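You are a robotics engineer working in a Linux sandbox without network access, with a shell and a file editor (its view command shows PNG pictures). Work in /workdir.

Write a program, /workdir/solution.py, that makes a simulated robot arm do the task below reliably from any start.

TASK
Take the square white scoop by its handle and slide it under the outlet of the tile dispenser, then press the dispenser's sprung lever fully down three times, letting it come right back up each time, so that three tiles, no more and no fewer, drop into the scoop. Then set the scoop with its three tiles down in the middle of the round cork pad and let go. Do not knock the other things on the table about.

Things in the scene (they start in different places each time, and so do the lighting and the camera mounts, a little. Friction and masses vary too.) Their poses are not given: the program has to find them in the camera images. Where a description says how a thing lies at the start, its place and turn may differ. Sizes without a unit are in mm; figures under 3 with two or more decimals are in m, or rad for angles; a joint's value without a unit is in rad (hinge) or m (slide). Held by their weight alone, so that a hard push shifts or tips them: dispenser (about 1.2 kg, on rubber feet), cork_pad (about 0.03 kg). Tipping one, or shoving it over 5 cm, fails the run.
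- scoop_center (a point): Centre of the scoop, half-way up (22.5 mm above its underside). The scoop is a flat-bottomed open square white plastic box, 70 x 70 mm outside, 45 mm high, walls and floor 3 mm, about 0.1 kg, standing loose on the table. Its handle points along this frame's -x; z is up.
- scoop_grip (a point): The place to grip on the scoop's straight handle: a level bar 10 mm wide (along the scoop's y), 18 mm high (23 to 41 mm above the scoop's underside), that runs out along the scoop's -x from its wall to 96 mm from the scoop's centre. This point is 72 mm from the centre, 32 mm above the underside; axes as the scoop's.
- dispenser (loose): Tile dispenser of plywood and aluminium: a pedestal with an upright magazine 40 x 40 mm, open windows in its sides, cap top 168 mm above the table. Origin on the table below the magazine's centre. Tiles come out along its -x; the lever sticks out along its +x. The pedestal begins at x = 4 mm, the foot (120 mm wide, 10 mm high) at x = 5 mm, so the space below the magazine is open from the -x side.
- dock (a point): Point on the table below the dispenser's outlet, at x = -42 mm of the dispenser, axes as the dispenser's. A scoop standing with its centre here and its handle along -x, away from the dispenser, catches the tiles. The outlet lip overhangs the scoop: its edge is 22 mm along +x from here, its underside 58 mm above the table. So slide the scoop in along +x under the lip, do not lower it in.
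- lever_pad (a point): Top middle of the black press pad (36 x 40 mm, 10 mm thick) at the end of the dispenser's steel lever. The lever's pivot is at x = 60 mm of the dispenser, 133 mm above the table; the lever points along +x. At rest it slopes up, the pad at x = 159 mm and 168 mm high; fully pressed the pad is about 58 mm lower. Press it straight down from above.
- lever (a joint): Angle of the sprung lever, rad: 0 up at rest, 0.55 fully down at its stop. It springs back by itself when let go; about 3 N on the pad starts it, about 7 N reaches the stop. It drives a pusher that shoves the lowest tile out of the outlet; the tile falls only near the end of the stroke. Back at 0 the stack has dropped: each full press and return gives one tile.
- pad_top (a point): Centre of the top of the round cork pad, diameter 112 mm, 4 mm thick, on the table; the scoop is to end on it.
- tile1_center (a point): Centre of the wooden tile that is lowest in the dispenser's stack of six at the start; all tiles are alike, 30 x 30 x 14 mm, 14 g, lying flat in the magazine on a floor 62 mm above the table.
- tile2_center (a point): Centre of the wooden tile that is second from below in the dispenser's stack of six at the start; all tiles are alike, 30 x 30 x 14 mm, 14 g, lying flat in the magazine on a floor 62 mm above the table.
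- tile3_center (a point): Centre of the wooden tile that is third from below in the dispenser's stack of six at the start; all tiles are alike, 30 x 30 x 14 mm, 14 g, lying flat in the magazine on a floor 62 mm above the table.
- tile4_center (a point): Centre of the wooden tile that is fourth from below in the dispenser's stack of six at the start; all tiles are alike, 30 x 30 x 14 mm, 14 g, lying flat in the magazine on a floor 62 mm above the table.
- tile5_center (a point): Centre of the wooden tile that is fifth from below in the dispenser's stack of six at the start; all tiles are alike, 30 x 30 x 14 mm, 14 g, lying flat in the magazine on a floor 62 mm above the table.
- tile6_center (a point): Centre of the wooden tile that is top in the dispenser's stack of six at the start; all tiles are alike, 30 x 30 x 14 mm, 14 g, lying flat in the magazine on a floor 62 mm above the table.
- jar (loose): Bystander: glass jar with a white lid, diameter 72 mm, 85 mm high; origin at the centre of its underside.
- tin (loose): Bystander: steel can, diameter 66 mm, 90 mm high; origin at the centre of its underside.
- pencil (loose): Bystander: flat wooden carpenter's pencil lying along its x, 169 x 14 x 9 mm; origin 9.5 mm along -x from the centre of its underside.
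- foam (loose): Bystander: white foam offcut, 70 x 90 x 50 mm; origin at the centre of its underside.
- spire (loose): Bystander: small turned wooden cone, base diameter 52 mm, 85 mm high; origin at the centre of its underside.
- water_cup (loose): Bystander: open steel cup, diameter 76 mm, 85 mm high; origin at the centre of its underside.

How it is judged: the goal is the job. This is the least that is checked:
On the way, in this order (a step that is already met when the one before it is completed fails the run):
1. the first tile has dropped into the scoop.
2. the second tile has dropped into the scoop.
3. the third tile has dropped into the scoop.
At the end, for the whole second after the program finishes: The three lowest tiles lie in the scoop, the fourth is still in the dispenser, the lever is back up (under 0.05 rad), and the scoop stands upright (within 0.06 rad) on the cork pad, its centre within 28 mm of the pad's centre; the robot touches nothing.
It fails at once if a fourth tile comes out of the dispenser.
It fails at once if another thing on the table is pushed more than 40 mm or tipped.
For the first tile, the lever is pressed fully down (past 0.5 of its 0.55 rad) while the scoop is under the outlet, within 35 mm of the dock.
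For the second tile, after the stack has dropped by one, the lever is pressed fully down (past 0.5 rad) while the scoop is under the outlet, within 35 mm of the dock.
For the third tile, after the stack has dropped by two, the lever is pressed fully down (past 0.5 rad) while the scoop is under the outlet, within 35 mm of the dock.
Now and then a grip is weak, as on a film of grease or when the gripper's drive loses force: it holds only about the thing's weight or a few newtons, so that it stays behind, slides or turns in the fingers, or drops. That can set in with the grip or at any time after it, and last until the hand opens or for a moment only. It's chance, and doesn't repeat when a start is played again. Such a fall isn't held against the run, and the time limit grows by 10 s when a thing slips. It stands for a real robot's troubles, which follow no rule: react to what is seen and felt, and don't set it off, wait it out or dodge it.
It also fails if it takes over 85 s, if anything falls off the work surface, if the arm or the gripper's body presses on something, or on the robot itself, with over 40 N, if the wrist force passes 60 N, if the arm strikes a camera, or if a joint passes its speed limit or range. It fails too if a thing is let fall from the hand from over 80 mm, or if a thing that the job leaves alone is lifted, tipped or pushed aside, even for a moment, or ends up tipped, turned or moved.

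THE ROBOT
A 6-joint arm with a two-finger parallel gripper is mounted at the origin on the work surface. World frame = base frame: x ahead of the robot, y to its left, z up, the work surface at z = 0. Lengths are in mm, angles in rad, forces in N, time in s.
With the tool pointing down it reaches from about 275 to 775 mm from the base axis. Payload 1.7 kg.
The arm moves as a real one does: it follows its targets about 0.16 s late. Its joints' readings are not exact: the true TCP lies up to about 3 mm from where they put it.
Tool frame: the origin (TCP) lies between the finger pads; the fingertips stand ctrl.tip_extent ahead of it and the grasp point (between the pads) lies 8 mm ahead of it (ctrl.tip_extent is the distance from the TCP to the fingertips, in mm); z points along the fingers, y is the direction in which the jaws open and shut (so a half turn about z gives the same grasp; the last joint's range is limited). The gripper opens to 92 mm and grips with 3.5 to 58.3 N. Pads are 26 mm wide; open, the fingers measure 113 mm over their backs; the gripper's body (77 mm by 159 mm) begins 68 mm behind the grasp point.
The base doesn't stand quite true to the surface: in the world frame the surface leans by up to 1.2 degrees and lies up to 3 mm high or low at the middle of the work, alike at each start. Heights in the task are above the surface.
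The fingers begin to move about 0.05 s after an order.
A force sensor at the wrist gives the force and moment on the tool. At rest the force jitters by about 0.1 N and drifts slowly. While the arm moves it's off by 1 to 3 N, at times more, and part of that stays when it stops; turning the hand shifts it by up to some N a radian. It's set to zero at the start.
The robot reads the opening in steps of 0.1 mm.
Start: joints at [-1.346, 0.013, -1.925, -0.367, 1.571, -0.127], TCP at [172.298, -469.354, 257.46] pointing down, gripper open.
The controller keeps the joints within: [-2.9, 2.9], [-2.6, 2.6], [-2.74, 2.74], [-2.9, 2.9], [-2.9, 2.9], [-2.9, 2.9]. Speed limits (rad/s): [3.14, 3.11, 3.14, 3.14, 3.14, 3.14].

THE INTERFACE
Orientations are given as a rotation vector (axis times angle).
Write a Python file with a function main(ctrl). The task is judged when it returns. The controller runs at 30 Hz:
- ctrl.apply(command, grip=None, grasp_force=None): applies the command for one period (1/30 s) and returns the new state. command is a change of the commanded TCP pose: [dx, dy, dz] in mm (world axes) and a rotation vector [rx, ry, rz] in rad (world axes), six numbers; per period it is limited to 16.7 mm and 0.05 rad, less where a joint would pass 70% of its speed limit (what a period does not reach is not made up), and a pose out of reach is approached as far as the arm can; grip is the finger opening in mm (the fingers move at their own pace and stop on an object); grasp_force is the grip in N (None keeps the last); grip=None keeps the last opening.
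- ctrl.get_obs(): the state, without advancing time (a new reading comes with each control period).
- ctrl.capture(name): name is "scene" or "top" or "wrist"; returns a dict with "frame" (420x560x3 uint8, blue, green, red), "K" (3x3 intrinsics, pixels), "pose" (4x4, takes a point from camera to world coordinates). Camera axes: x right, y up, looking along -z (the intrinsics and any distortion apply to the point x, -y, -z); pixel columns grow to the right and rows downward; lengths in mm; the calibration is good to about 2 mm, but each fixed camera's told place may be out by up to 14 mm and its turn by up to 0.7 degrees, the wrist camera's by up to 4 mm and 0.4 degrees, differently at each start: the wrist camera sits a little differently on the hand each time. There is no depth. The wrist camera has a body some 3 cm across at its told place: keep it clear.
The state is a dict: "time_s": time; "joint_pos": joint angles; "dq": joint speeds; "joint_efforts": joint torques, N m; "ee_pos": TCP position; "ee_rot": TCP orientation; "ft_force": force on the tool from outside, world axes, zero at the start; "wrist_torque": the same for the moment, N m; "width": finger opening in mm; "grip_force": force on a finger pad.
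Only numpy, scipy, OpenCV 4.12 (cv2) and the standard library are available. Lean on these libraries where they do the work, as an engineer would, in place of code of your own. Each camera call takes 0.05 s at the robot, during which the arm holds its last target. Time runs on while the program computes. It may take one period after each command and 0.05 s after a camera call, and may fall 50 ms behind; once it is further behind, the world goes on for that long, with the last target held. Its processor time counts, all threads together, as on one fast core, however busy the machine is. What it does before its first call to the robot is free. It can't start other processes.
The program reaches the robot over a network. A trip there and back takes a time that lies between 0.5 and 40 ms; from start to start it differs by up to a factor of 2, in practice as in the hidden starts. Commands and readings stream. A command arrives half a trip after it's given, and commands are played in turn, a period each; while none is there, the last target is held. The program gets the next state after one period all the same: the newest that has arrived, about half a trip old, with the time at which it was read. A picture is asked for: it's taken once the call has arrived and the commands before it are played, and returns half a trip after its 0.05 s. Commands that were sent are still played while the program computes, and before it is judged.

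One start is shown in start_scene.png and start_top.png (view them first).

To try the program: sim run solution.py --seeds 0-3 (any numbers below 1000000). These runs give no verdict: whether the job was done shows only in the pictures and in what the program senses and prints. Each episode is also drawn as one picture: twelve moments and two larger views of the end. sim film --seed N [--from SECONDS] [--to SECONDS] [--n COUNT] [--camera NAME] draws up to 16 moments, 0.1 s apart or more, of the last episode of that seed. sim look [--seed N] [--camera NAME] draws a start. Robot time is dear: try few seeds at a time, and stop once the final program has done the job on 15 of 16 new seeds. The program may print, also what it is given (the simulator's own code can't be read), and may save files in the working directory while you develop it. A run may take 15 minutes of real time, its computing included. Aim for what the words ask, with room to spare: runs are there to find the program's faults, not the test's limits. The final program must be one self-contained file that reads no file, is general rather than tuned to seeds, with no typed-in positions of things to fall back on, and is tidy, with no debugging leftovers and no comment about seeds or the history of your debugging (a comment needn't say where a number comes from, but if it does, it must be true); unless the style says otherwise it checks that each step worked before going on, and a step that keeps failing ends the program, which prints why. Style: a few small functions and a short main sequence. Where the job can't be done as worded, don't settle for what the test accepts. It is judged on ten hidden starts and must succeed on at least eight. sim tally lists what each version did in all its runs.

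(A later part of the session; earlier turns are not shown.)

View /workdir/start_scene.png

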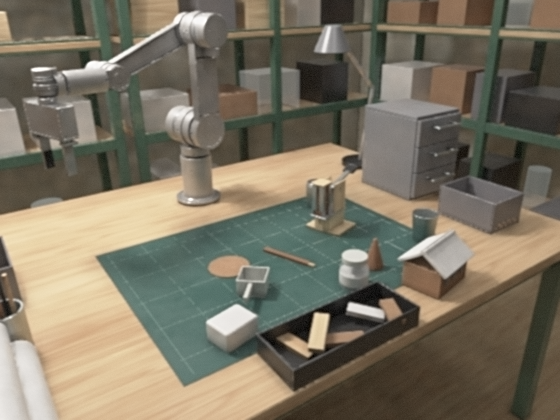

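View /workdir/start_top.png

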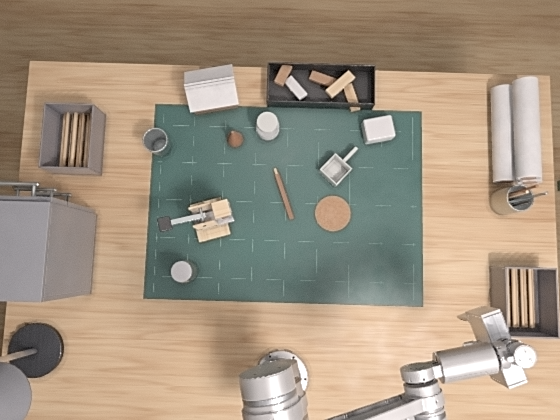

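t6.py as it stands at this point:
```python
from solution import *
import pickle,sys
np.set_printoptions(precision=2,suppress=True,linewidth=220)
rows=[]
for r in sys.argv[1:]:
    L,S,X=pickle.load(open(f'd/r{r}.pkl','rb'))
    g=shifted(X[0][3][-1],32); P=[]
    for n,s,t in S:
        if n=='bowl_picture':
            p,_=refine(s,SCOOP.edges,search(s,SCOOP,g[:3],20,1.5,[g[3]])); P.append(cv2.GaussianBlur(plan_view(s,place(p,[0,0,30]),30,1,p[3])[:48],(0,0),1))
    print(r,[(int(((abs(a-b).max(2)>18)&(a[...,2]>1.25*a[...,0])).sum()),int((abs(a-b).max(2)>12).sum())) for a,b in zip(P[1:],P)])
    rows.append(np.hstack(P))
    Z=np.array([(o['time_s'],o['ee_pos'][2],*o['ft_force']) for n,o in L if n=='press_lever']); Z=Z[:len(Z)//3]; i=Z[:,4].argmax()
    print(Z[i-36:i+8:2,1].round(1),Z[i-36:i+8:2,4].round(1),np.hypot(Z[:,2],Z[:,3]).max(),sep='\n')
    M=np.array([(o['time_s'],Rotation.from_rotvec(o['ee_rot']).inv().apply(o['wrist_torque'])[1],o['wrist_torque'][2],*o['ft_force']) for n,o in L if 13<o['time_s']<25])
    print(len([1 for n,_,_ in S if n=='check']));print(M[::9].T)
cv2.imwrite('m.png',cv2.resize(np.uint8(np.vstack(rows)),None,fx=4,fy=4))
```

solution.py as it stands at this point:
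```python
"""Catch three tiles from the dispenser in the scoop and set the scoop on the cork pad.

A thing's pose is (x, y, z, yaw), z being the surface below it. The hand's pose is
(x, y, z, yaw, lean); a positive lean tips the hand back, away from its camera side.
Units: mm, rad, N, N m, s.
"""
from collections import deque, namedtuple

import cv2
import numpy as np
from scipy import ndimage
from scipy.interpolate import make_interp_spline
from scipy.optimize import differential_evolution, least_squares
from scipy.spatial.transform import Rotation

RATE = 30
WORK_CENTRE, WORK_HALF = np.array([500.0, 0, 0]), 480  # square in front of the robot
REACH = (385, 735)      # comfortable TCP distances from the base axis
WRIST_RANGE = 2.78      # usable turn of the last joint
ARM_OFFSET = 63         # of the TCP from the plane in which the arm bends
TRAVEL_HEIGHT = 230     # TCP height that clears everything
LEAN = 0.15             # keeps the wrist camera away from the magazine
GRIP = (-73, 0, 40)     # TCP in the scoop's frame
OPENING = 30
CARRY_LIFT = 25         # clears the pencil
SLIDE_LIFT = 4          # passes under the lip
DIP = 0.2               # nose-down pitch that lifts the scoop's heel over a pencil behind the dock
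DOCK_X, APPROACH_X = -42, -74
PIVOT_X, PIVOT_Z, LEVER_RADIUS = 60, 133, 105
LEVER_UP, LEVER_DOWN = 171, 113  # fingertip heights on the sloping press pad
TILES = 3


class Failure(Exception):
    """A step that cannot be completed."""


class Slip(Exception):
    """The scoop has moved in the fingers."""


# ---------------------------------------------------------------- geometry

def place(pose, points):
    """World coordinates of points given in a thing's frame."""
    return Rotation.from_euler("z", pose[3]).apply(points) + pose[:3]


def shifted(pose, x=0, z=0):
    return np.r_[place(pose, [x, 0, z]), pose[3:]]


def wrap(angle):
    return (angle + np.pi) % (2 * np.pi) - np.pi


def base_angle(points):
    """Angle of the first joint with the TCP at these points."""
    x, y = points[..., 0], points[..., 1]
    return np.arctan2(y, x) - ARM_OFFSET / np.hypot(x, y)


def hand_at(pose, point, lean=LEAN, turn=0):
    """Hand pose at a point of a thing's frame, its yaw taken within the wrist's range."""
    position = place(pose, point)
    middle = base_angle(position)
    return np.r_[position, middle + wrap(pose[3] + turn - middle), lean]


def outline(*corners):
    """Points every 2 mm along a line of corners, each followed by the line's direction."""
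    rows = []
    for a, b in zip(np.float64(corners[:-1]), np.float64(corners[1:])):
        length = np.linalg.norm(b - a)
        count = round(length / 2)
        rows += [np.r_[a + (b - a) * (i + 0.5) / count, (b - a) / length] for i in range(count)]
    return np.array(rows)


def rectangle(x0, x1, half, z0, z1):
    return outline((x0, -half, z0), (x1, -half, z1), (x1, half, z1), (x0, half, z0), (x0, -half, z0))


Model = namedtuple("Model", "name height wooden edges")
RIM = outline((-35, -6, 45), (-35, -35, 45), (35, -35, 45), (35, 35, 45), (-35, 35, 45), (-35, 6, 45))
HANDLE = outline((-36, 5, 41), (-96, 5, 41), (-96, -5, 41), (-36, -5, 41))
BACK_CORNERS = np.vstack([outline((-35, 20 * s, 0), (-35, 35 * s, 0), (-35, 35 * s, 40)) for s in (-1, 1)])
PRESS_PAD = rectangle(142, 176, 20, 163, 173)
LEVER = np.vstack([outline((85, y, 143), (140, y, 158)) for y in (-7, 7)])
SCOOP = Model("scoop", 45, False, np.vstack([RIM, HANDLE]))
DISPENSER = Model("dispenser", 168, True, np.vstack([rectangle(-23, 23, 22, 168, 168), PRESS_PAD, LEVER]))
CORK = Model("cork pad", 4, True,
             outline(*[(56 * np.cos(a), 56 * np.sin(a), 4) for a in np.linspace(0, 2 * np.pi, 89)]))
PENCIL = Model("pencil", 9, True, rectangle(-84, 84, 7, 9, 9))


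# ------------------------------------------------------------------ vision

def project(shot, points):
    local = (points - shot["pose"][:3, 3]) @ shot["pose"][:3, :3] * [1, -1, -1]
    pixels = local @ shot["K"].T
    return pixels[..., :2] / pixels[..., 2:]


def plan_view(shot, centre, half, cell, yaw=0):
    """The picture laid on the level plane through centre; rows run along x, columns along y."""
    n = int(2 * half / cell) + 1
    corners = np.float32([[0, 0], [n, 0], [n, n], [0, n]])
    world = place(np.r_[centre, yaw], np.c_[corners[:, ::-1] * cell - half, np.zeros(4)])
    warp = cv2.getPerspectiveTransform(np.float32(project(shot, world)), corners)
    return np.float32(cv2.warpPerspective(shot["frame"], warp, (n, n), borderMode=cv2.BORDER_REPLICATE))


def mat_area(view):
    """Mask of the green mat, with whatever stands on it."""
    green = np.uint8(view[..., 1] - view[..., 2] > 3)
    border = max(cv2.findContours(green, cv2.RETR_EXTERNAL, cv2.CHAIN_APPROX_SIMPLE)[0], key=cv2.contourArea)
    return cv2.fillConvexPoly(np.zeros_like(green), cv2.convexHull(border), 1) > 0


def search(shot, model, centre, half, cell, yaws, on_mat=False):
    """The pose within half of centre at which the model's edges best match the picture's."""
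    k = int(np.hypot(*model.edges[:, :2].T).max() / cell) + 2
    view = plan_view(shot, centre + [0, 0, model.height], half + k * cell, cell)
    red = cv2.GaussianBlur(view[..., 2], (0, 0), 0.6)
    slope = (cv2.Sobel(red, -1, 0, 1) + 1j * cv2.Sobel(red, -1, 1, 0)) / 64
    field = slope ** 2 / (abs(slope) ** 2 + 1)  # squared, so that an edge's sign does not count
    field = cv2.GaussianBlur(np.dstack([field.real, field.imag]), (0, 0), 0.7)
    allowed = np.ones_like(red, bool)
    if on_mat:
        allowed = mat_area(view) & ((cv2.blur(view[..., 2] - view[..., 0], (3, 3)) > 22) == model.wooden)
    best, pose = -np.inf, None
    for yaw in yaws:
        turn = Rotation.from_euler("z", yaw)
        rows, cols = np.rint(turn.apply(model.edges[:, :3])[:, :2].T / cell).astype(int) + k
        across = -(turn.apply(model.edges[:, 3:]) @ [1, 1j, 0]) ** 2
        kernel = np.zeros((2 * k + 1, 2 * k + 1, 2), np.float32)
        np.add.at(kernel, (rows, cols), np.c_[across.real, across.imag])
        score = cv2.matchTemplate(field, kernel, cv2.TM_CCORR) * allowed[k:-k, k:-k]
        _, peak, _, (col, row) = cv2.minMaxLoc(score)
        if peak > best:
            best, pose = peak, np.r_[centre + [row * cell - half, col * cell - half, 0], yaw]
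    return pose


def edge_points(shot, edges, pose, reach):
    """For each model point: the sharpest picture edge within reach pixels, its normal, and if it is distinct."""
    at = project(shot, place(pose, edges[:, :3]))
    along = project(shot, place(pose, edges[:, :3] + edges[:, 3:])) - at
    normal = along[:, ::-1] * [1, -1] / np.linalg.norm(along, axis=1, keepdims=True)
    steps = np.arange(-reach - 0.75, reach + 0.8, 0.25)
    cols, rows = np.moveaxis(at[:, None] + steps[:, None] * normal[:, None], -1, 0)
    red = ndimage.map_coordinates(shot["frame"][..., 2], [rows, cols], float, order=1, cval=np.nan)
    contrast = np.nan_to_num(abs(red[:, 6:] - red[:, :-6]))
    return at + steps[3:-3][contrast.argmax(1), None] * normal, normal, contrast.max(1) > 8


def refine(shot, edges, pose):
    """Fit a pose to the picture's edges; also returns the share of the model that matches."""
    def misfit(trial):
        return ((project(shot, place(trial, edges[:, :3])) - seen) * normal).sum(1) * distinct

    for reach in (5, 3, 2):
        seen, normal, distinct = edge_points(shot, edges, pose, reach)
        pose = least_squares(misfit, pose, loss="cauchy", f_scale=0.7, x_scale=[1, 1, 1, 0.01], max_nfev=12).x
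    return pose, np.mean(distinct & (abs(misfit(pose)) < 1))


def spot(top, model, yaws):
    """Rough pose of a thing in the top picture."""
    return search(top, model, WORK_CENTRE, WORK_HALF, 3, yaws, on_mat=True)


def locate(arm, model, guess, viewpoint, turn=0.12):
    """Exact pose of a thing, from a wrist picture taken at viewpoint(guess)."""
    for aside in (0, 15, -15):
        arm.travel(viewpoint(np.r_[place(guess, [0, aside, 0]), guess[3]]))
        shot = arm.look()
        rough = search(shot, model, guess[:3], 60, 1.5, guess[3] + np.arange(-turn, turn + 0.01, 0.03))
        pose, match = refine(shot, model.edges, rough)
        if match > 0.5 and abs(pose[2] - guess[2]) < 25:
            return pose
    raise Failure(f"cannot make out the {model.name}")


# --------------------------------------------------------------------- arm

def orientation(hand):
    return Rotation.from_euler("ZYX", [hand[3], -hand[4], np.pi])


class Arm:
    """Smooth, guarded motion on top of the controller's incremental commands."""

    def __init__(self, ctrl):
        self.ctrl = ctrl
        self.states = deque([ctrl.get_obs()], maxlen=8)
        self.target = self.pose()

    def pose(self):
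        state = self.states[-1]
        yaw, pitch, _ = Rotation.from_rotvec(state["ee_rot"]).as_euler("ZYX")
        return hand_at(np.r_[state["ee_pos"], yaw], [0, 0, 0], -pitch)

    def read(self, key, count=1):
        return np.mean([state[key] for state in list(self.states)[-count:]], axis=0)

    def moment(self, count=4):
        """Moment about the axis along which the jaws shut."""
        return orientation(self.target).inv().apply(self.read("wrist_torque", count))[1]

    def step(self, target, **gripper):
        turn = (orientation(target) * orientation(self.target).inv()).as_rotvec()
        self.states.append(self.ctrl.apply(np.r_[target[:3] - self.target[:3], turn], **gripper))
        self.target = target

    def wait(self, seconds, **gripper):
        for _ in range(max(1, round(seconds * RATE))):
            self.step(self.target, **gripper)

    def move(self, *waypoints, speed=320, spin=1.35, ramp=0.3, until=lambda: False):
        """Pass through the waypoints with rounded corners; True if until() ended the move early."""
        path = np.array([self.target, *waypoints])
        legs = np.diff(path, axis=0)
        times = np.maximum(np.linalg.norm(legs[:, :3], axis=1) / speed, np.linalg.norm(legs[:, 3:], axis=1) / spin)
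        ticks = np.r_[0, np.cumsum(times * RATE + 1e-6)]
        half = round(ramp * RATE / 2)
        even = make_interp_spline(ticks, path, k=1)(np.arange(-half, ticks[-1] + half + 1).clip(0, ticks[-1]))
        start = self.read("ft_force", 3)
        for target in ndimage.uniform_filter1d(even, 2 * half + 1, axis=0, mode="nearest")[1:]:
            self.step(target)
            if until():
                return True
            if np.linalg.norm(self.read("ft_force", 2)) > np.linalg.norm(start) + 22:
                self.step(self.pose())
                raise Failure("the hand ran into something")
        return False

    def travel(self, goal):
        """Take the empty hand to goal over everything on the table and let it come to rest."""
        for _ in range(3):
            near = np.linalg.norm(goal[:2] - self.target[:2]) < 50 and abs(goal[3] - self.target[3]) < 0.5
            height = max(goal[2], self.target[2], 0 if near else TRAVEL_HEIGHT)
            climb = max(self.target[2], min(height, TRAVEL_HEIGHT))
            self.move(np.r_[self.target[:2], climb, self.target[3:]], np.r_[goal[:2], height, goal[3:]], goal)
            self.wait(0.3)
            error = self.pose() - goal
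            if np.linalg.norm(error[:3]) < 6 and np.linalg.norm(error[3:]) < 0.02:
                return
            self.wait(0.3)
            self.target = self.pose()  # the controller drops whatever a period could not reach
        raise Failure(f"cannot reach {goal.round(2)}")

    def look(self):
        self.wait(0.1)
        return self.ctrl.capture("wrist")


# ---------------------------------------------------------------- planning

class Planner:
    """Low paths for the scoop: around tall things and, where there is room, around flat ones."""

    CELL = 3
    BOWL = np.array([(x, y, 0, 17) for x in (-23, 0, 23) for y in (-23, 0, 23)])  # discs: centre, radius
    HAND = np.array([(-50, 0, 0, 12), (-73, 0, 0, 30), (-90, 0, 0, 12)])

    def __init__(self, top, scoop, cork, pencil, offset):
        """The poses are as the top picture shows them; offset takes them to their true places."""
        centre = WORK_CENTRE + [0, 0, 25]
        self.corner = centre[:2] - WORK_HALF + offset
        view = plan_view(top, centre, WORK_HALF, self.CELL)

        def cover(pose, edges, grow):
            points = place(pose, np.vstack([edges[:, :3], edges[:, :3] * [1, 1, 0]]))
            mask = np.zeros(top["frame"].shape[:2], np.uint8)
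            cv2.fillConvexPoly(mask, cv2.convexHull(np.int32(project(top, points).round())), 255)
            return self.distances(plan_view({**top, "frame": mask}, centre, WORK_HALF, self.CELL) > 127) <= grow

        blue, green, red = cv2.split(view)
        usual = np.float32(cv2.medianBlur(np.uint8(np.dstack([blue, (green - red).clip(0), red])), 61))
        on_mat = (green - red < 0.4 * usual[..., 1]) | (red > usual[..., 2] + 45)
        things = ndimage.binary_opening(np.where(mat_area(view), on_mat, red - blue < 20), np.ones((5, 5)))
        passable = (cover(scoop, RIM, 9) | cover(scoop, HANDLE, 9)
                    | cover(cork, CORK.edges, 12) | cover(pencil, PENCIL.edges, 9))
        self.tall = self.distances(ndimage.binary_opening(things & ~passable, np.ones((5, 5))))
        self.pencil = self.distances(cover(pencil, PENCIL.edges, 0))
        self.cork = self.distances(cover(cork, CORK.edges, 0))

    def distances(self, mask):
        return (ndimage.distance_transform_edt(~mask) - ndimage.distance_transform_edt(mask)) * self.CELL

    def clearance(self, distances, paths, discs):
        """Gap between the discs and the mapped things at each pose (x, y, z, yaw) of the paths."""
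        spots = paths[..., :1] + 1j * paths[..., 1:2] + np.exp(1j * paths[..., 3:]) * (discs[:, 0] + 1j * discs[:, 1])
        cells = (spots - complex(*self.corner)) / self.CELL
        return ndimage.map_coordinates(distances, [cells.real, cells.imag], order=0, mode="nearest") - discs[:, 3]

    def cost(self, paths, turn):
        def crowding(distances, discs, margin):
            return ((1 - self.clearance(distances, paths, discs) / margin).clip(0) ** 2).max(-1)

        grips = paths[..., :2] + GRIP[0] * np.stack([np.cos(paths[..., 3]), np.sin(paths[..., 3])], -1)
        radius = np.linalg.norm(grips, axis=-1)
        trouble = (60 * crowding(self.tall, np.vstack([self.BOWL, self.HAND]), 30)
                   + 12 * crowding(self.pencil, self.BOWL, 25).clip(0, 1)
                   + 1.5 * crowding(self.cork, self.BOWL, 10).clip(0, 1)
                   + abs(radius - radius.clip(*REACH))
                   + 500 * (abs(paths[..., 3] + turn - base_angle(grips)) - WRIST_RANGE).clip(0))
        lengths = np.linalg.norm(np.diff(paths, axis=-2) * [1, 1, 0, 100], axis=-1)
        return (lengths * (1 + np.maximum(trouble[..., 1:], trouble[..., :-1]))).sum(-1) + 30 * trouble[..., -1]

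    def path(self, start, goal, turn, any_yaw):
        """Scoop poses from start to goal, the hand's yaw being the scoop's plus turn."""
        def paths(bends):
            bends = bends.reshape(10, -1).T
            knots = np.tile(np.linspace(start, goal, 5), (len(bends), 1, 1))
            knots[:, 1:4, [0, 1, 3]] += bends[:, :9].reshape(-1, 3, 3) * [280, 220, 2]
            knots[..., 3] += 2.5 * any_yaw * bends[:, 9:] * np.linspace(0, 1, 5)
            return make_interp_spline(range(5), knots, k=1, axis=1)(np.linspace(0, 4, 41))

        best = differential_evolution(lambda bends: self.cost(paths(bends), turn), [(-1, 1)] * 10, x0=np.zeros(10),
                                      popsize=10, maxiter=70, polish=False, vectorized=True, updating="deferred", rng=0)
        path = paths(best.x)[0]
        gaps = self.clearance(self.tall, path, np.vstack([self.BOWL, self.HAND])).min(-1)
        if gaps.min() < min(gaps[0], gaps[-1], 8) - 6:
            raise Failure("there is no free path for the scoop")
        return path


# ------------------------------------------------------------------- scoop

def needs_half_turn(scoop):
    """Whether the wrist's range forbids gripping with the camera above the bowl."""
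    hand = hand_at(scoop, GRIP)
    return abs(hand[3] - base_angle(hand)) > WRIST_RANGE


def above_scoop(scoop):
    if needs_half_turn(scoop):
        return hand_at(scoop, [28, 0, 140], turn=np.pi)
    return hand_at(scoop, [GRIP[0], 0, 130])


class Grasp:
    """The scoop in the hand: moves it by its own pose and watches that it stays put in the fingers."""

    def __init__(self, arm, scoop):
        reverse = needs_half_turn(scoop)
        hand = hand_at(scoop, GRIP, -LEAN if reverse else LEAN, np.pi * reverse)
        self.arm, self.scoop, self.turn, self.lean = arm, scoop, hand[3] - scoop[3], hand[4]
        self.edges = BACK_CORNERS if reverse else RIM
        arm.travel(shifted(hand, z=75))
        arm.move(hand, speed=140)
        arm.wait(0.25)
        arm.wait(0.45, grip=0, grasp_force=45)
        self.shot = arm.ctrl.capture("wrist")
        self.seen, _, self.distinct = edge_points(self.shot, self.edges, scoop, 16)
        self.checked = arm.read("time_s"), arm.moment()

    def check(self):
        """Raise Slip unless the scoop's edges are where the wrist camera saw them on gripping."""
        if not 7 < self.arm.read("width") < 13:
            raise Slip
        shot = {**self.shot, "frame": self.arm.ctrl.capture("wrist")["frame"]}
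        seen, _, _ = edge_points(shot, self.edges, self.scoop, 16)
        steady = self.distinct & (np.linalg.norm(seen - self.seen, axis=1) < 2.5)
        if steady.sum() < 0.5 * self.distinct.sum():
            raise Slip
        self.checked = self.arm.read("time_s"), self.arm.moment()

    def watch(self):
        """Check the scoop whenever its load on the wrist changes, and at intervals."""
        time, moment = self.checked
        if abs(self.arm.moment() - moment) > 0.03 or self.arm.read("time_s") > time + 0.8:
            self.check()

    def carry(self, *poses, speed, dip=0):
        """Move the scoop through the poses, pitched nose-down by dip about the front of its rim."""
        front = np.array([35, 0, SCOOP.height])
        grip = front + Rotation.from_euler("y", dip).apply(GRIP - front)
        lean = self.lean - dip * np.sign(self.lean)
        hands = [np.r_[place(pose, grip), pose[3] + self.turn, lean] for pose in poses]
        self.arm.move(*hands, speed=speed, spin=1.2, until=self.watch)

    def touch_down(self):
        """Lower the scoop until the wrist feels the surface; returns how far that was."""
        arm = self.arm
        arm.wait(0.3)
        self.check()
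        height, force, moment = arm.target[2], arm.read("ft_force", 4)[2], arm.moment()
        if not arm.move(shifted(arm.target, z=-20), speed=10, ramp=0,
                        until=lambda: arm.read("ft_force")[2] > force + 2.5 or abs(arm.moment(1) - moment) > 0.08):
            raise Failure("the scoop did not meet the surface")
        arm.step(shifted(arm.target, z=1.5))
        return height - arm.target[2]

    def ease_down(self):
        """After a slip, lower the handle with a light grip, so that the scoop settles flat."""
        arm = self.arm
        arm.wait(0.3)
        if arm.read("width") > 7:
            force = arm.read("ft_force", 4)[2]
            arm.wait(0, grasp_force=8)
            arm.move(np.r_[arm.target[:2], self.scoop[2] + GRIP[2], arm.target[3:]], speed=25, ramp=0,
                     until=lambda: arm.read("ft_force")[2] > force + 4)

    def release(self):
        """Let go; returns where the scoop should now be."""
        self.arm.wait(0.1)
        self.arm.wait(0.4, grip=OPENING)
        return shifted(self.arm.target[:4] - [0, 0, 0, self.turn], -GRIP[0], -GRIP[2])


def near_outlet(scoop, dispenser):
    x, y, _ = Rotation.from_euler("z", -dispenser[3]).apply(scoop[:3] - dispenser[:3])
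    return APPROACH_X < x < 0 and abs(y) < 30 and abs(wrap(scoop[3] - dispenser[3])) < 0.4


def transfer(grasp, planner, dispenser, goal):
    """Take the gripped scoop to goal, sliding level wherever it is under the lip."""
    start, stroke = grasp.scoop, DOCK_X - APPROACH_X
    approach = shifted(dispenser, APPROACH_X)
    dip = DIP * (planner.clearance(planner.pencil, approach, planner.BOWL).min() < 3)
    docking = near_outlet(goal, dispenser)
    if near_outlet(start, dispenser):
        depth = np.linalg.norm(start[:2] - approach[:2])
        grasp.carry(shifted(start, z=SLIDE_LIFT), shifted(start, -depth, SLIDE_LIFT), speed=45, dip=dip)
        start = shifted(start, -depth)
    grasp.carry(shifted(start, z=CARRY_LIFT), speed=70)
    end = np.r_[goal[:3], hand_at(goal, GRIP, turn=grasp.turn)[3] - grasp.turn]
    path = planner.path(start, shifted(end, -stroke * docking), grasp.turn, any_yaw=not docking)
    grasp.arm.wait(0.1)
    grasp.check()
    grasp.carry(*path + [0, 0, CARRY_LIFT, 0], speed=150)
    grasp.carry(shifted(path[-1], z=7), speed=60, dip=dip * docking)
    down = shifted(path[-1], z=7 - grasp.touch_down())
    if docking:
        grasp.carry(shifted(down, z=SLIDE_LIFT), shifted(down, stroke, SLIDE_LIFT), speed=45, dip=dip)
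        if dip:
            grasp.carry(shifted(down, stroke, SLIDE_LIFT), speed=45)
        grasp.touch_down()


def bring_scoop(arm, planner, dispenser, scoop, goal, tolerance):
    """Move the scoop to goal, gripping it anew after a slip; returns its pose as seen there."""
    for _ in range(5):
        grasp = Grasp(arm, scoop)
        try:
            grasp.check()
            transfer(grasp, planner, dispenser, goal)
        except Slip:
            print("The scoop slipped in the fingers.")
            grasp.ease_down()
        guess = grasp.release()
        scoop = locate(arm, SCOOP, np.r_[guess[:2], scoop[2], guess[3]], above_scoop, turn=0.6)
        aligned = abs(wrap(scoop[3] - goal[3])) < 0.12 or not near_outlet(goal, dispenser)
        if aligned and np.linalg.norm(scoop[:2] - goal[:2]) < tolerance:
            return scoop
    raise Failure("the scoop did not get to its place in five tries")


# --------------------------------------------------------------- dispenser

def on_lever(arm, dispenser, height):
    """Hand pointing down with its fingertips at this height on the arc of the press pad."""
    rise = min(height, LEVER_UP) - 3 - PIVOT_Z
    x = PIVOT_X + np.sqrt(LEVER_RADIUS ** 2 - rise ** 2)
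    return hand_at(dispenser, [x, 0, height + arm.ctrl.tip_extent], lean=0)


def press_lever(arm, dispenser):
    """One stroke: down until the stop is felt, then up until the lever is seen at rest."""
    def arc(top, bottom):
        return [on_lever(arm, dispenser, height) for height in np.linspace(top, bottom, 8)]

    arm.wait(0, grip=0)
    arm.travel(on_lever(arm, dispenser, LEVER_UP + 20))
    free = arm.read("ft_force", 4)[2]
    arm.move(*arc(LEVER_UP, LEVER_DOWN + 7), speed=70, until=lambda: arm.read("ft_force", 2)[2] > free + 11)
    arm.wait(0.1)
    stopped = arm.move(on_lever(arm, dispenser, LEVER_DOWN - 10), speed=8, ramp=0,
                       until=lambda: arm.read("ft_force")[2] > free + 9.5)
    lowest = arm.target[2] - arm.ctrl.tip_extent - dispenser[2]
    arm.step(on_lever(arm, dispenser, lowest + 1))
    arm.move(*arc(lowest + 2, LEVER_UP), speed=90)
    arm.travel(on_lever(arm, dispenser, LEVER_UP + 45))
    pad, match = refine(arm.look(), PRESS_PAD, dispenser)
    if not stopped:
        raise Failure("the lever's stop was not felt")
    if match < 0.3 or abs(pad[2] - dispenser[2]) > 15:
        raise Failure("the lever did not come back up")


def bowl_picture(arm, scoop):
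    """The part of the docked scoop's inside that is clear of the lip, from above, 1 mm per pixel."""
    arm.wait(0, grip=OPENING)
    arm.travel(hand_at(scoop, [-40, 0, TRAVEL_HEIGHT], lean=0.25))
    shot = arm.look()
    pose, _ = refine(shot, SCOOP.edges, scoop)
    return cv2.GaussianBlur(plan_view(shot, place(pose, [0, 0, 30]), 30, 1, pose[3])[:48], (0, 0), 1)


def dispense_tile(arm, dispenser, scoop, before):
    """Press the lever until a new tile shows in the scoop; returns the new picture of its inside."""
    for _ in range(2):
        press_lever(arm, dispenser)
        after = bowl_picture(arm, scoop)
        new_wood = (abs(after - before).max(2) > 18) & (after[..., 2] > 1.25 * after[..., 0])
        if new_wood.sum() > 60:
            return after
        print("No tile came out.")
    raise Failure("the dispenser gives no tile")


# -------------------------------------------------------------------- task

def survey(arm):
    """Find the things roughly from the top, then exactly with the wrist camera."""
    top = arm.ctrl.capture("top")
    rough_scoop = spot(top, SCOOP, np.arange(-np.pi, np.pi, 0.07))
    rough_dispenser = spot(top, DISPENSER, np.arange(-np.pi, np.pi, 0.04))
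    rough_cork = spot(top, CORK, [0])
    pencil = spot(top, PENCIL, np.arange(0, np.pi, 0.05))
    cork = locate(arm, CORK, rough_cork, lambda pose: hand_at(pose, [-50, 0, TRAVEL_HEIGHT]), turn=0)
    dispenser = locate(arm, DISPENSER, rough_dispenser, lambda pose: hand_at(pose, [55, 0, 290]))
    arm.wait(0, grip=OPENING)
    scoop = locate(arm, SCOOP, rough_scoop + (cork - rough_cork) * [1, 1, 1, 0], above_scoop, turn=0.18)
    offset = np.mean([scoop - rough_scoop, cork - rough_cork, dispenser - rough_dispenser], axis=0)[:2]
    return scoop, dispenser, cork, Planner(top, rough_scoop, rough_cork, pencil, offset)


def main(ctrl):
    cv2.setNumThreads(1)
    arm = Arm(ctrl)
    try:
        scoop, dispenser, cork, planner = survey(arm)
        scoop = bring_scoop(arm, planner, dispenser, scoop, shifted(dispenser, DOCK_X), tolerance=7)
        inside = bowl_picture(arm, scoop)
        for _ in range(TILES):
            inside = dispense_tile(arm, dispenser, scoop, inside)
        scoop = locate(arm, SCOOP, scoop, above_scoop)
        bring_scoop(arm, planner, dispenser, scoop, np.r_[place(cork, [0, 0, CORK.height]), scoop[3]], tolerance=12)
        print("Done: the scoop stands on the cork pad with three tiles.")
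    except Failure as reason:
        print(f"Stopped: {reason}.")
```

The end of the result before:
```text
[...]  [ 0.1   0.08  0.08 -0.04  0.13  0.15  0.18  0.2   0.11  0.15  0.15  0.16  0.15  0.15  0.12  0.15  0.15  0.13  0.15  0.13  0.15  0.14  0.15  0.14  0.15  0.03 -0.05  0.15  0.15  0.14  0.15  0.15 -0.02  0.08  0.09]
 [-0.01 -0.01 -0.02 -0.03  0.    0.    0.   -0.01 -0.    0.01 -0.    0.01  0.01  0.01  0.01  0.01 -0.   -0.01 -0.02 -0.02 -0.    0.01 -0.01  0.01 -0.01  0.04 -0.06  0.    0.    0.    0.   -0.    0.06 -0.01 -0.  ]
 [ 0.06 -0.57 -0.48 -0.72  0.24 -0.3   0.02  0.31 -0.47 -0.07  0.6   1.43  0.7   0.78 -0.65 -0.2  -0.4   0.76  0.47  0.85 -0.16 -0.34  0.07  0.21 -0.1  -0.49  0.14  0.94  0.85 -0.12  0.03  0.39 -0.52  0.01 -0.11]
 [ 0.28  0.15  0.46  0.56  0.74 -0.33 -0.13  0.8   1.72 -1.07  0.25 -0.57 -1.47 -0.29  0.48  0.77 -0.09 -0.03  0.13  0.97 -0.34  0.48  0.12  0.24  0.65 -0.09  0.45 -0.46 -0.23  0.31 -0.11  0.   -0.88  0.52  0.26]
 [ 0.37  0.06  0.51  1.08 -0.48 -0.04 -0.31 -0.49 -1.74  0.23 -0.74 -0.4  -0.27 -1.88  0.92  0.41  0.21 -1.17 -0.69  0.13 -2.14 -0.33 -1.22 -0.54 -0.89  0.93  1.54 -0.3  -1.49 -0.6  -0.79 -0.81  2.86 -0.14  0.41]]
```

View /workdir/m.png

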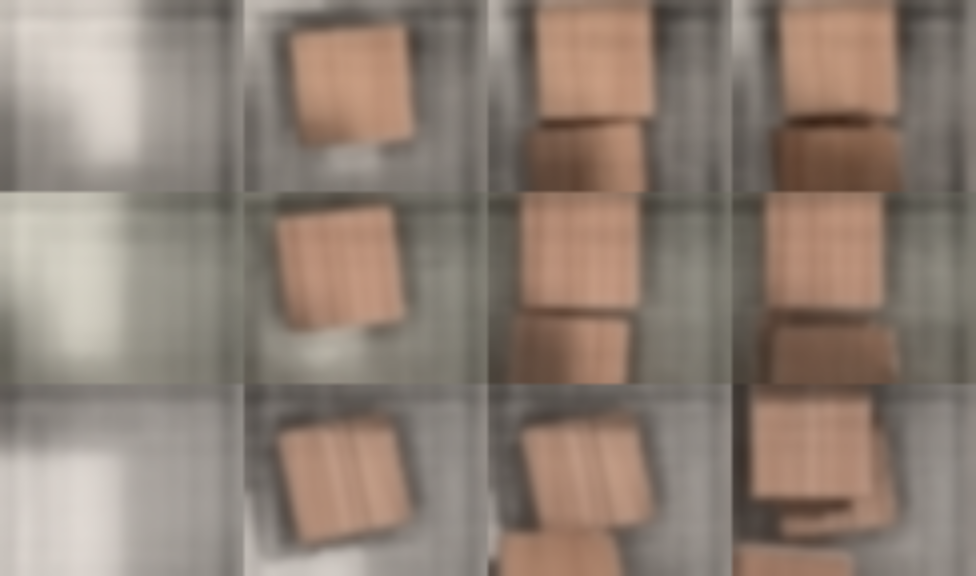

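```bash
cd /workdir; cp solution.py v1.py; python3 - <<'E'
s=open('solution.py').read()
def rep(a,b):
    global s
    assert s.count(a)==1,a
    s=s.replace(a,b)
def block(a,b,new):
    global s
    i=s.index(a);j=s.index(b,i) if b else len(s)
    s=s[:i]+new+s[j:]
rep("0, 0]), 480","0, 0]), 510")
block('Model = namedtuple','# ------------------------------------------------------------------ vision','''# A model's edges lie near the given height and run anticlockwise; things are white or wood-coloured.
Model = namedtuple("Model", "name height white edges")
RIM = outline((-35, -6, 45), (-35, -35, 45), (35, -35, 45), (35, 35, 45), (-35, 35, 45), (-35, 6, 45))
HANDLE = outline((-36, 5, 41), (-96, 5, 41), (-96, -5, 41), (-36, -5, 41))
CAP = rectangle(-23, 23, 22, 168, 168)
LEVER = np.vstack([outline((85, -7, 143), (140, -7, 158)), outline((140, 7, 158), (85, 7, 143))])
FOOT = rectangle(5, 105, 60, 10, 10)
SCOOP = Model("scoop", 45, True, np.vstack([RIM, HANDLE]))
PRESS_PAD = Model("press pad", 168, False, rectangle(142, 176, 20, 163, 173))
DISPENSER = Model("dispenser", 168, False, np.vstack([CAP, PRESS_PAD.edges, LEVER]))
CORK = Model("cork pad", 4, False,
             outline(*[(56 * np.cos(a), 56 * np.sin(a), 4) for a in np.linspace(0, 2 * np.pi, 89)]))
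PENCIL = Model("pencil", 9, False, rectangle(-84, 84, 7, 9, 9))


''')
block('def search(','def spot(','''def search(shot, model, centre, half, cell, yaws, on_mat=False):
    """The pose within half of centre at which the model's edges best match the picture's."""
    edges = model.edges[::2]
    border = int(np.hypot(edges[:, 0], edges[:, 1]).max() / cell) + 2
    view = plan_view(shot, centre + [0, 0, model.height], half + border * cell, cell)
    blue, green, red = cv2.split(cv2.GaussianBlur(view, (0, 0), 0.6))
    slope = (cv2.Sobel(red, -1, 0, 1) + 1j * cv2.Sobel(red, -1, 1, 0)) / 64
    field = ndimage.gaussian_filter(slope ** 2 / (abs(slope) ** 2 + 1), 0.7)  # squaring drops an edge's sign
    allowed = np.ones_like(red, bool)
    if on_mat:
        allowed = mat_area(view) & (green - red < 18) & ((red - blue < 35) if model.white else (red - blue > 18))
    cells = np.argwhere(allowed[border:-border, border:-border])
    best, pose = -np.inf, None
    for yaw in yaws:
        turn = Rotation.from_euler("z", yaw)
        offsets = np.rint(turn.apply(edges[:, :3])[:, :2] / cell).astype(int) + border
        across = np.complex64(turn.apply(edges[:, 3:]) @ [1j, 1, 0]) ** 2
        scores = (field.take((cells @ [len(red), 1])[:, None] + offsets @ [len(red), 1]) * across).real.sum(1)
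        if scores.max() > best:
            best, pose = scores.max(), np.r_[centre[:2] + cells[scores.argmax()] * cell - half, centre[2], yaw]
    return pose


def edge_points(shot, model, pose, reach):
    """For each model point: the sharpest picture edge within reach pixels, its normal, and if it is distinct."""
    at = project(shot, place(pose, model.edges[:, :3]))
    along = project(shot, place(pose, model.edges[:, :3] + model.edges[:, 3:])) - at
    inward = along[:, ::-1] * [1, -1] / np.linalg.norm(along, axis=1, keepdims=True)
    steps = np.arange(-reach - 0.75, reach + 0.8, 0.25)
    cols, rows = np.moveaxis(at[:, None] + steps[:, None] * inward[:, None], -1, 0)
    blue, _, red = cv2.split(shot["frame"])
    shade = np.minimum(blue, red) if model.white else red
    profile = ndimage.map_coordinates(shade, [rows, cols], float, order=1, cval=np.nan)
    rise = np.nan_to_num(profile[:, 6:] - profile[:, :-6])
    contrast = rise if model.white else abs(rise)
    return at + steps[3:-3][contrast.argmax(1), None] * inward, inward, contrast.max(1) > 8


def refine(shot, model, pose):
    """Fit a pose to the picture's edges; also returns the share of the model that matches."""
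    def misfit(trial):
        return ((project(shot, place(trial, model.edges[:, :3])) - seen) * normal).sum(1) * distinct

    for reach in (9, 5, 2) if model.white else (5, 3, 2):
        seen, normal, distinct = edge_points(shot, model, pose, reach)
        pose = least_squares(misfit, pose, loss="cauchy", f_scale=reach / 4, x_scale=[1, 1, 1, 0.01], max_nfev=12).x
    return pose, np.mean(distinct & (abs(misfit(pose)) < 1.2))


''')
rep("refine(shot, model.edges, rough)","refine(shot, model, rough)")
rep("match > 0.5 and","match > 0.45 and")
block('    def __init__(self, top, scoop','    def cost(','''    def __init__(self, top, rough, exact):
        """rough and exact: the scoop's, dispenser's and cork's poses by the top and by the wrist camera."""
        centre = WORK_CENTRE + [0, 0, 20]
        cells = (np.array(rough)[:, :2] - centre[:2] + WORK_HALF) / self.CELL
        self.to_cells = np.polyfit(np.array(exact)[:, :2] @ [1, 1j], cells @ [1, 1j], 1)

        def around(pose, edges):
            """Distance on the map from the solid that stands below these edges."""
            points = place(pose, np.vstack([edges[:, :3], edges[:, :3] * [1, 1, 0]]))
            mask = np.zeros(top["frame"].shape[:2], np.uint8)
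            cv2.fillConvexPoly(mask, cv2.convexHull(np.int32(project(top, points).round())), 255)
            return self.distances(plan_view({**top, "frame": mask}, centre, WORK_HALF, self.CELL) > 127)

        view = plan_view(top, centre, WORK_HALF, self.CELL)
        blue, green, red = cv2.split(view)
        unlike_mat = ((green - red < 0.4 * cv2.medianBlur(np.uint8((green - red).clip(0)), 61))
                      | (red - cv2.medianBlur(np.uint8(red), 61) > 45))
        things = np.where(mat_area(view), unlike_mat, red - blue < 20)
        scoop, dispenser, cork = rough
        self.pencil = around(spot(top, PENCIL, np.arange(0, np.pi, 0.03)), PENCIL.edges)
        self.cork = around(cork, CORK.edges)
        known = np.min([self.pencil, self.cork, around(scoop, RIM), around(scoop, HANDLE), around(dispenser, FOOT),
                        around(dispenser, rectangle(-23, 105, 28, 168, 168))], axis=0)
        self.bystanders = self.distances(ndimage.binary_opening(things & (known > 9), np.ones((5, 5))))
        self.tall = np.min([self.bystanders, around(dispenser, FOOT),
                            around(dispenser, rectangle(-23, 180, 30, 20, 20))], axis=0)

    def distances(self, mask):
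        return (ndimage.distance_transform_edt(~mask) - ndimage.distance_transform_edt(mask)) * self.CELL

    def clearance(self, distances, poses, discs):
        """Gap between the discs and the mapped things at each of the scoop's poses."""
        spots = poses[..., :1] + 1j * poses[..., 1:2] + np.exp(1j * poses[..., 3:]) * (discs[:, :2] @ [1, 1j])
        cells = np.polyval(self.to_cells, spots)
        gaps = ndimage.map_coordinates(distances, [cells.real, cells.imag], order=0, mode="nearest") - discs[:, 2]
        return gaps.min(-1)

    def dock(self, dispenser):
        """The scoop's pose under the outlet, moved a little aside if a bystander crowds the way in."""
        def room(pose):
            lane = np.linspace(pose, shifted(pose, -SLIDE), 5)
            return min(self.clearance(self.bystanders, lane, self.BOWL_AND_HAND).min(), 6)

        return max((np.r_[place(dispenser, [DOCK_X, y, 0]), dispenser[3]] for y in (0, 5, -5, 10, -10)), key=room)

''')
block('    BOWL = np','    def __init__(self, top','''    BOWL = np.array([(x, y, 17) for x in (-23, 0, 23) for y in (-23, 0, 23)])  # discs: centre and radius
    BOWL_AND_HAND = np.vstack([BOWL, (-50, 0, 12), (GRIP[0], 0, 28), (-90, 0, 12)])

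''')
s=s.replace("np.vstack([self.BOWL, self.HAND])).min(-1)","self.BOWL_AND_HAND)").replace("np.vstack([self.BOWL, self.HAND])","self.BOWL_AND_HAND")
rep("((1 - self.clearance(distances, paths, discs) / margin).clip(0) ** 2).max(-1)","(1 - self.clearance(distances, paths, discs) / margin).clip(0) ** 2")
rep("DOCK_X, APPROACH_X = -42, -74","SLIDE = 32              # length of the level way in and out under the lip\nDOCK_X = -42")
block('class Grasp:','    def touch_down','''class Grasp:
    """The scoop in the hand: moves it by its own pose and watches that it stays put in the fingers."""

    WATCHED = SCOOP._replace(edges=RIM)

    def __init__(self, arm, scoop):
        self.reversed = needs_half_turn(scoop)
        hand = hand_at(scoop, GRIP, -LEAN if self.reversed else LEAN, np.pi * self.reversed)
        self.arm, self.scoop, self.turn, self.lean = arm, scoop, hand[3] - scoop[3], hand[4]
        arm.travel(shifted(hand, z=80))
        arm.move(hand, speed=140)
        arm.wait(0.3)
        self.empty_moment = arm.moment()
        for opening in np.linspace(OPENING - 6, 7, 14):
            arm.wait(0, grip=opening, grasp_force=10)
        arm.wait(0.25, grip=0, grasp_force=45)
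        self.shot = arm.ctrl.capture("wrist")
        self.seen, _, self.distinct = edge_points(self.shot, self.WATCHED, scoop, 16)
        self.checked = arm.read("time_s"), arm.moment()
        self.aloft = False

    def seen_steady(self):
        """Whether the rim is where the wrist camera saw it on gripping."""
        shot = {**self.shot, "frame": self.arm.ctrl.capture("wrist")["frame"]}
        seen, _, _ = edge_points(shot, self.WATCHED, self.scoop, 16)
        steady = self.distinct & (np.linalg.norm(seen - self.seen, axis=1) < 2.5)
        return steady.sum() > 0.5 * self.distinct.sum()

    def felt_hanging(self):
        """Whether the wrist bears the bowl's moment; in doubt, the arm stops for a quiet reading."""
        def loaded():
            return (self.empty_moment - self.arm.moment()) * np.sign(self.lean) > 0.03

        if not loaded():
            self.arm.wait(0.4)
        return loaded()

    def check(self):
        """Raise Slip unless the scoop is still held; a reversed hand hides the bowl from its camera."""
        if not 7 < self.arm.read("width") < 13:
            raise Slip("the fingers have lost the handle")
        if self.reversed and self.aloft and not self.felt_hanging():
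            raise Slip("its weight is gone")
        if not self.reversed and not self.seen_steady():
            raise Slip("it has moved in the fingers")
        self.checked = self.arm.read("time_s"), self.arm.moment()

    def watch(self):
        """Check the scoop at intervals, and sooner when its load on the wrist changes."""
        if np.linalg.norm(self.arm.read("ft_force", 3)[:2]) > 8:
            raise Slip("it has caught on something")
        time, moment = self.checked
        if self.arm.read("time_s") > time + (0.15 if abs(self.arm.moment() - moment) > 0.035 else 0.8):
            self.check()

    def carry(self, *poses, speed, dip=0):
        """Move the scoop through the poses, pitched nose-down by dip about the front of its rim."""
        front = np.array([35, 0, SCOOP.height])
        grip = front + Rotation.from_euler("y", dip).apply(GRIP - front)
        lean = self.lean - dip * np.sign(self.lean)
        hands = [np.r_[place(pose, grip), pose[3] + self.turn, lean] for pose in poses]
        self.arm.move(*hands, speed=speed, spin=0.5 if dip else 1.2, until=self.watch)

    def cruise(self, path):
        """Carry the lifted scoop along a path."""
        self.aloft = True
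        self.arm.wait(0.15)
        self.check()
        self.carry(*path + [0, 0, CARRY_LIFT, 0], speed=150)
        self.aloft = False

''')
block('def near_outlet','# --------------------------------------------------------------- dispenser','''def way_out(scoop, dock):
    """How far the scoop has to slide back to be clear of the lip; 0 if it is elsewhere."""
    x, y, _ = Rotation.from_euler("z", -dock[3]).apply(scoop[:3] - dock[:3])
    return x + SLIDE if 6 - SLIDE < x < 40 and abs(y) < 40 else 0


def transfer(grasp, planner, dock, goal):
    """Take the gripped scoop to goal, sliding it low wherever it is under the lip."""
    start, docking = grasp.scoop, goal is dock
    dip = DIP if planner.clearance(planner.pencil, shifted(dock, -SLIDE), planner.BOWL) < 3 else 0
    if depth := way_out(start, dock):
        grasp.carry(shifted(start, z=SLIDE_LIFT), shifted(start, -depth, SLIDE_LIFT), speed=45, dip=dip)
        start = shifted(start, -depth)
    grasp.carry(shifted(start, z=CARRY_LIFT), speed=70)
    end = np.r_[goal[:3], hand_at(goal, GRIP, turn=grasp.turn)[3] - grasp.turn]
    path = planner.path(start, shifted(end, -SLIDE) if docking else end, grasp.turn, any_yaw=not docking)
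    grasp.cruise(path)
    low = shifted(path[-1], z=8)
    grasp.carry(low, speed=60, dip=dip if docking else 0)
    low[2] += SLIDE_LIFT - grasp.touch_down()
    if docking:
        grasp.carry(low, shifted(low, SLIDE), speed=45, dip=dip)
        if dip:
            grasp.carry(shifted(low, SLIDE), speed=45)
        grasp.touch_down()


def bring_scoop(arm, planner, dock, scoop, goal, tolerance):
    """Move the scoop to goal, gripping it anew after a slip; returns its pose as seen there."""
    for _ in range(5):
        grasp = Grasp(arm, scoop)
        try:
            transfer(grasp, planner, dock, goal)
        except Slip as sign:
            print(f"Setting the scoop down: {sign}.")
            grasp.ease_down()
        guess = grasp.release()
        scoop = locate(arm, SCOOP, np.r_[guess[:2], scoop[2], guess[3]], above_scoop, turn=0.6)
        aligned = goal is not dock or abs(wrap(scoop[3] - dock[3])) < 0.12
        if aligned and np.linalg.norm(scoop[:2] - goal[:2]) < tolerance:
            return scoop
    raise Failure("the scoop did not get to its place in five tries")


def set_on_cork(arm, planner, dock, scoop, cork):
    """Put the scoop in the middle of the pad, and see that the pad has stayed under it."""
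    for _ in range(2):
        goal = np.r_[place(cork, [0, 0, CORK.height]), scoop[3]]
        scoop = bring_scoop(arm, planner, dock, scoop, goal, tolerance=10)
        cork = locate(arm, CORK, cork, lambda _: above_scoop(scoop), turn=0)
        if np.linalg.norm(scoop[:2] - cork[:2]) < 14:
            return
    raise Failure("the cork pad keeps shifting")


''')
rep("refine(shot, SCOOP.edges, scoop)","refine(shot, SCOOP, scoop)")
rep("[-40, 0, TRAVEL_HEIGHT]","[-65, 0, TRAVEL_HEIGHT]")
rep("[:48]","[:55]")
block('def survey',None,'''def survey(arm):
    """Find the things roughly from the top, then exactly with the wrist camera."""
    top = arm.ctrl.capture("top")
    rough_scoop = spot(top, SCOOP, np.arange(-np.pi, np.pi, 0.06))
    rough_dispenser = spot(top, DISPENSER, np.arange(-np.pi, np.pi, 0.03))
    rough_cork = spot(top, CORK, [0])
    cork = locate(arm, CORK, rough_cork, lambda pose: hand_at(pose, [-50, 0, TRAVEL_HEIGHT]), turn=0)
    dispenser = locate(arm, DISPENSER, rough_dispenser, lambda pose: hand_at(pose, [55, 0, 290]))
    arm.wait(0, grip=OPENING)
    scoop = locate(arm, SCOOP, rough_scoop + (cork - rough_cork) * [1, 1, 1, 0], above_scoop, turn=0.18)
    planner = Planner(top, (rough_scoop, rough_dispenser, rough_cork), (scoop, dispenser, cork))
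    return scoop, dispenser, cork, planner


def main(ctrl):
    cv2.setNumThreads(1)
    arm = Arm(ctrl)
    try:
        scoop, dispenser, cork, planner = survey(arm)
        dock = planner.dock(dispenser)
        scoop = bring_scoop(arm, planner, dock, scoop, dock, tolerance=9)
        inside = bowl_picture(arm, scoop)
        for _ in range(TILES):
            inside = dispense_tile(arm, dispenser, scoop, inside)
        scoop = locate(arm, SCOOP, scoop, above_scoop)
        set_on_cork(arm, planner, dock, scoop, cork)
        print("Done: three tiles dropped into the scoop, which stands on the cork pad.")
    except Failure as reason:
        print(f"Stopped: {reason}.")
''')
open('solution.py','w').write(s)
E
sed -i 's/a\[0\].corner/a[0].to_cells/' hooks.py
sed -i "s/^_X=\[\]/_X=[]\n_wrap(Planner,'dock',lambda a,r:np.linalg.norm(r-shifted(a[1],DOCK_X)).round())\n_wrap(_G,'dispense_tile',lambda a,r:((abs(r-a[3]).max(2)>18)\&(r[...,2]>1.25*r[...,0])).sum())/" hooks.py
cat > t7.py <<'E'
from solution import *
import pickle
np.set_printoptions(precision=2,suppress=True,linewidth=220)
for r in (1741,4172,730):
    L,S,X=pickle.load(open(f'd/r{r}.pkl','rb')); ls=[s for n,s,t in S if n=='locate']; d=shifted(X[0][3][-1],32)
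    for s,g in zip(ls[2:],(X[0][3][0],d,d,X[1][3][-1])): print(r,*refine(s,SCOOP,search(s,SCOOP,g[:3],60,1.5,g[3]+np.arange(-.6,.61,.03))))
    print('cork',*refine(s,CORK,search(s,CORK,g[:3]-[0,0,4],60,1.5,[0])))
    Z=np.array([(o['ee_pos'][2],*Rotation.from_euler('z',-d[3]).apply(o['ft_force'])) for n,o in L if n=='press_lever']); Z=Z[:len(Z)//3]; print(Z[Z[:,0]<195][::3].T.round(1))
E
python3 t7.py; wc -l looks.txt
```

```text
1741 [ 572.11 -332.44   10.17   -2.6 ] 0.9494949494949495
1741 [411.13  87.91   2.51   1.13] 0.7777777777777778
1741 [411.29  88.02   2.85   1.13] 0.7878787878787878
1741 [ 527.94 -239.04   11.75    1.87] 0.98989898989899
cork [ 532.21 -242.21    4.69   -0.01] 0.7954545454545454
[[193.2 186.8 180.5 173.8 167.  159.9 153.4 148.  144.4 143.1 142.7 142.2 141.5 140.8 140.1 139.4 138.7 137.9 137.1 136.3 135.5 134.7 133.8 133.5 133.6 133.7 136.3 143.  151.5 160.2 169.2 178.6 185.8 190.  193.4]
 [ -0.7  -0.9   0.6   1.8   2.6   3.9   5.9   4.6   3.7   3.6   2.7   2.9   3.2   3.4   3.5   3.    3.    3.    2.5   2.4   1.8   1.4   1.6   0.9   0.9   3.9   7.    5.4   5.3   3.9   1.7  -3.8  -2.7  -2.8  -1.8]
 [  1.1   2.1   1.4   1.3   0.1  -0.5  -0.4  -2.6  -4.1  -4.1  -3.7  -3.9  -4.4  -5.2  -5.7  -5.5  -5.7  -5.5  -5.7  -5.9  -6.   -6.   -2.2   0.3   0.2  -2.5  -2.4   1.1   1.7  -0.1  -0.6  -0.2   0.5   1.3   0.8]
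 [  0.    2.6   3.5   5.    3.3   4.9   6.8   6.3   6.1   6.7   6.3   6.6   6.6   6.7   6.6   6.8   6.8   6.4   6.7   6.6   7.1   7.    9.6  12.3  12.2  10.1   4.7   4.4   4.6   3.8   3.    1.2   0.8   1.1  -0.4]]
4172 [ 472.93 -116.22    5.48   -1.22] 0.9646464646464646
4172 [568.02  78.48   4.24   1.56] 0.7676767676767676
4172 [568.04  78.63   4.26   1.56] 0.7070707070707071
4172 [ 586.63 -259.36   11.7     1.4 ] 0.898989898989899
cork [ 588.37 -264.6     5.45   -0.  ] 0.8295454545454546
[[194.8 188.4 182.1 175.4 168.5 161.6 155.  149.5 146.1 144.7 144.4 143.8 143.1 142.3 141.6 140.9 140.2 139.5 138.8 138.1 137.3 136.6 135.8 134.9 134.4 134.3 134.2 134.7 138.4 145.8 154.5 163.2 172.5 181.9 188.6 192.5]
 [  0.8   1.7   1.4   3.4   5.3   6.3   7.    5.5   3.7   2.9   2.4   2.3   2.    1.6   1.2   1.2   0.9   0.6   0.4   0.8   1.    0.9   0.9   1.7   2.4   2.2   2.5   4.5   7.6   6.9   5.8   2.6   0.1  -1.3  -0.6   0.6]
 [  0.    1.3   1.6   0.6   0.6   0.2  -1.   -2.3  -4.   -3.4  -2.3  -2.9  -3.2  -3.2  -2.9  -3.4  -3.9  -4.1  -4.3  -3.9  -3.7  -3.9  -4.3  -2.7   0.5   1.3   0.6  -5.7  -3.7  -2.1  -0.3  -1.2  -1.3   0.7   1.7   1. ]
 [  0.7   3.3   3.3   3.1   3.8   4.    5.9   5.8   6.    6.1   6.3   6.6   6.3   6.8   6.7   6.8   6.8   6.8   7.2   7.1   7.    7.4   7.    7.   10.7  11.9  12.6   6.3   5.1   3.6   4.5   3.2   1.6   1.1   1.    0. ]]
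730 [ 550.83 -303.98    9.84    2.65] 0.9191919191919192
730 [612.52 175.4    5.47   1.75] 0.8131313131313131
730 [612.5  175.5    5.03   1.74] 0.7626262626262627
730 [ 359.26 -265.85    9.72    1.48] 0.9696969696969697
cork [ 365.05 -267.09    3.03    0.02] 0.8181818181818182
[[194.6 188.2 181.9 175.2 168.3 161.4 154.9 149.6 146.2 145.1 144.8 144.2 143.5 142.8 142.1 141.4 140.6 139.9 139.2 138.5 137.8 137.  136.3 135.5 134.8 134.  133.  132.7 132.7 132.6 133.1 136.7 144.1 152.9 161.6 171.
  180.7 188.1 192.4]
 [  0.1   0.5  -1.    1.7   3.5   4.3   6.2   5.1   2.7   2.    1.6   1.6   1.3   0.9   0.9  -0.1  -0.3  -1.2  -1.5  -1.9  -0.9  -0.7  -0.7  -0.1  -0.1  -0.1  -0.4   1.2   1.1   1.2   2.8   5.9   4.9   4.5   2.9  -1.6
   -1.2  -2.4  -0.7]
 [ -0.6   0.7   1.7   0.    1.3   0.3  -0.4  -1.3  -2.4  -2.6  -2.   -1.9  -2.5  -2.8  -3.1  -3.1  -3.4  -3.6  -3.8  -3.9  -4.   -4.   -4.   -3.6  -3.4  -3.8  -3.    0.8   1.5   0.5  -5.9  -3.8  -0.7  -0.5  -1.6  -0.7
    0.2   0.8  -0.2]
 [  0.1   2.8   2.5   3.3   5.    5.9   5.8   5.2   5.2   5.6   5.7   5.8   6.    6.2   6.    6.    6.2   6.7   7.2   6.8   6.8   6.5   6.7   6.6   6.7   6.8   7.8  11.   11.4  12.    5.8   5.1   4.9   4.3   2.9   2.3
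    0.6   0.5   0.9]]
48 looks.txt
```

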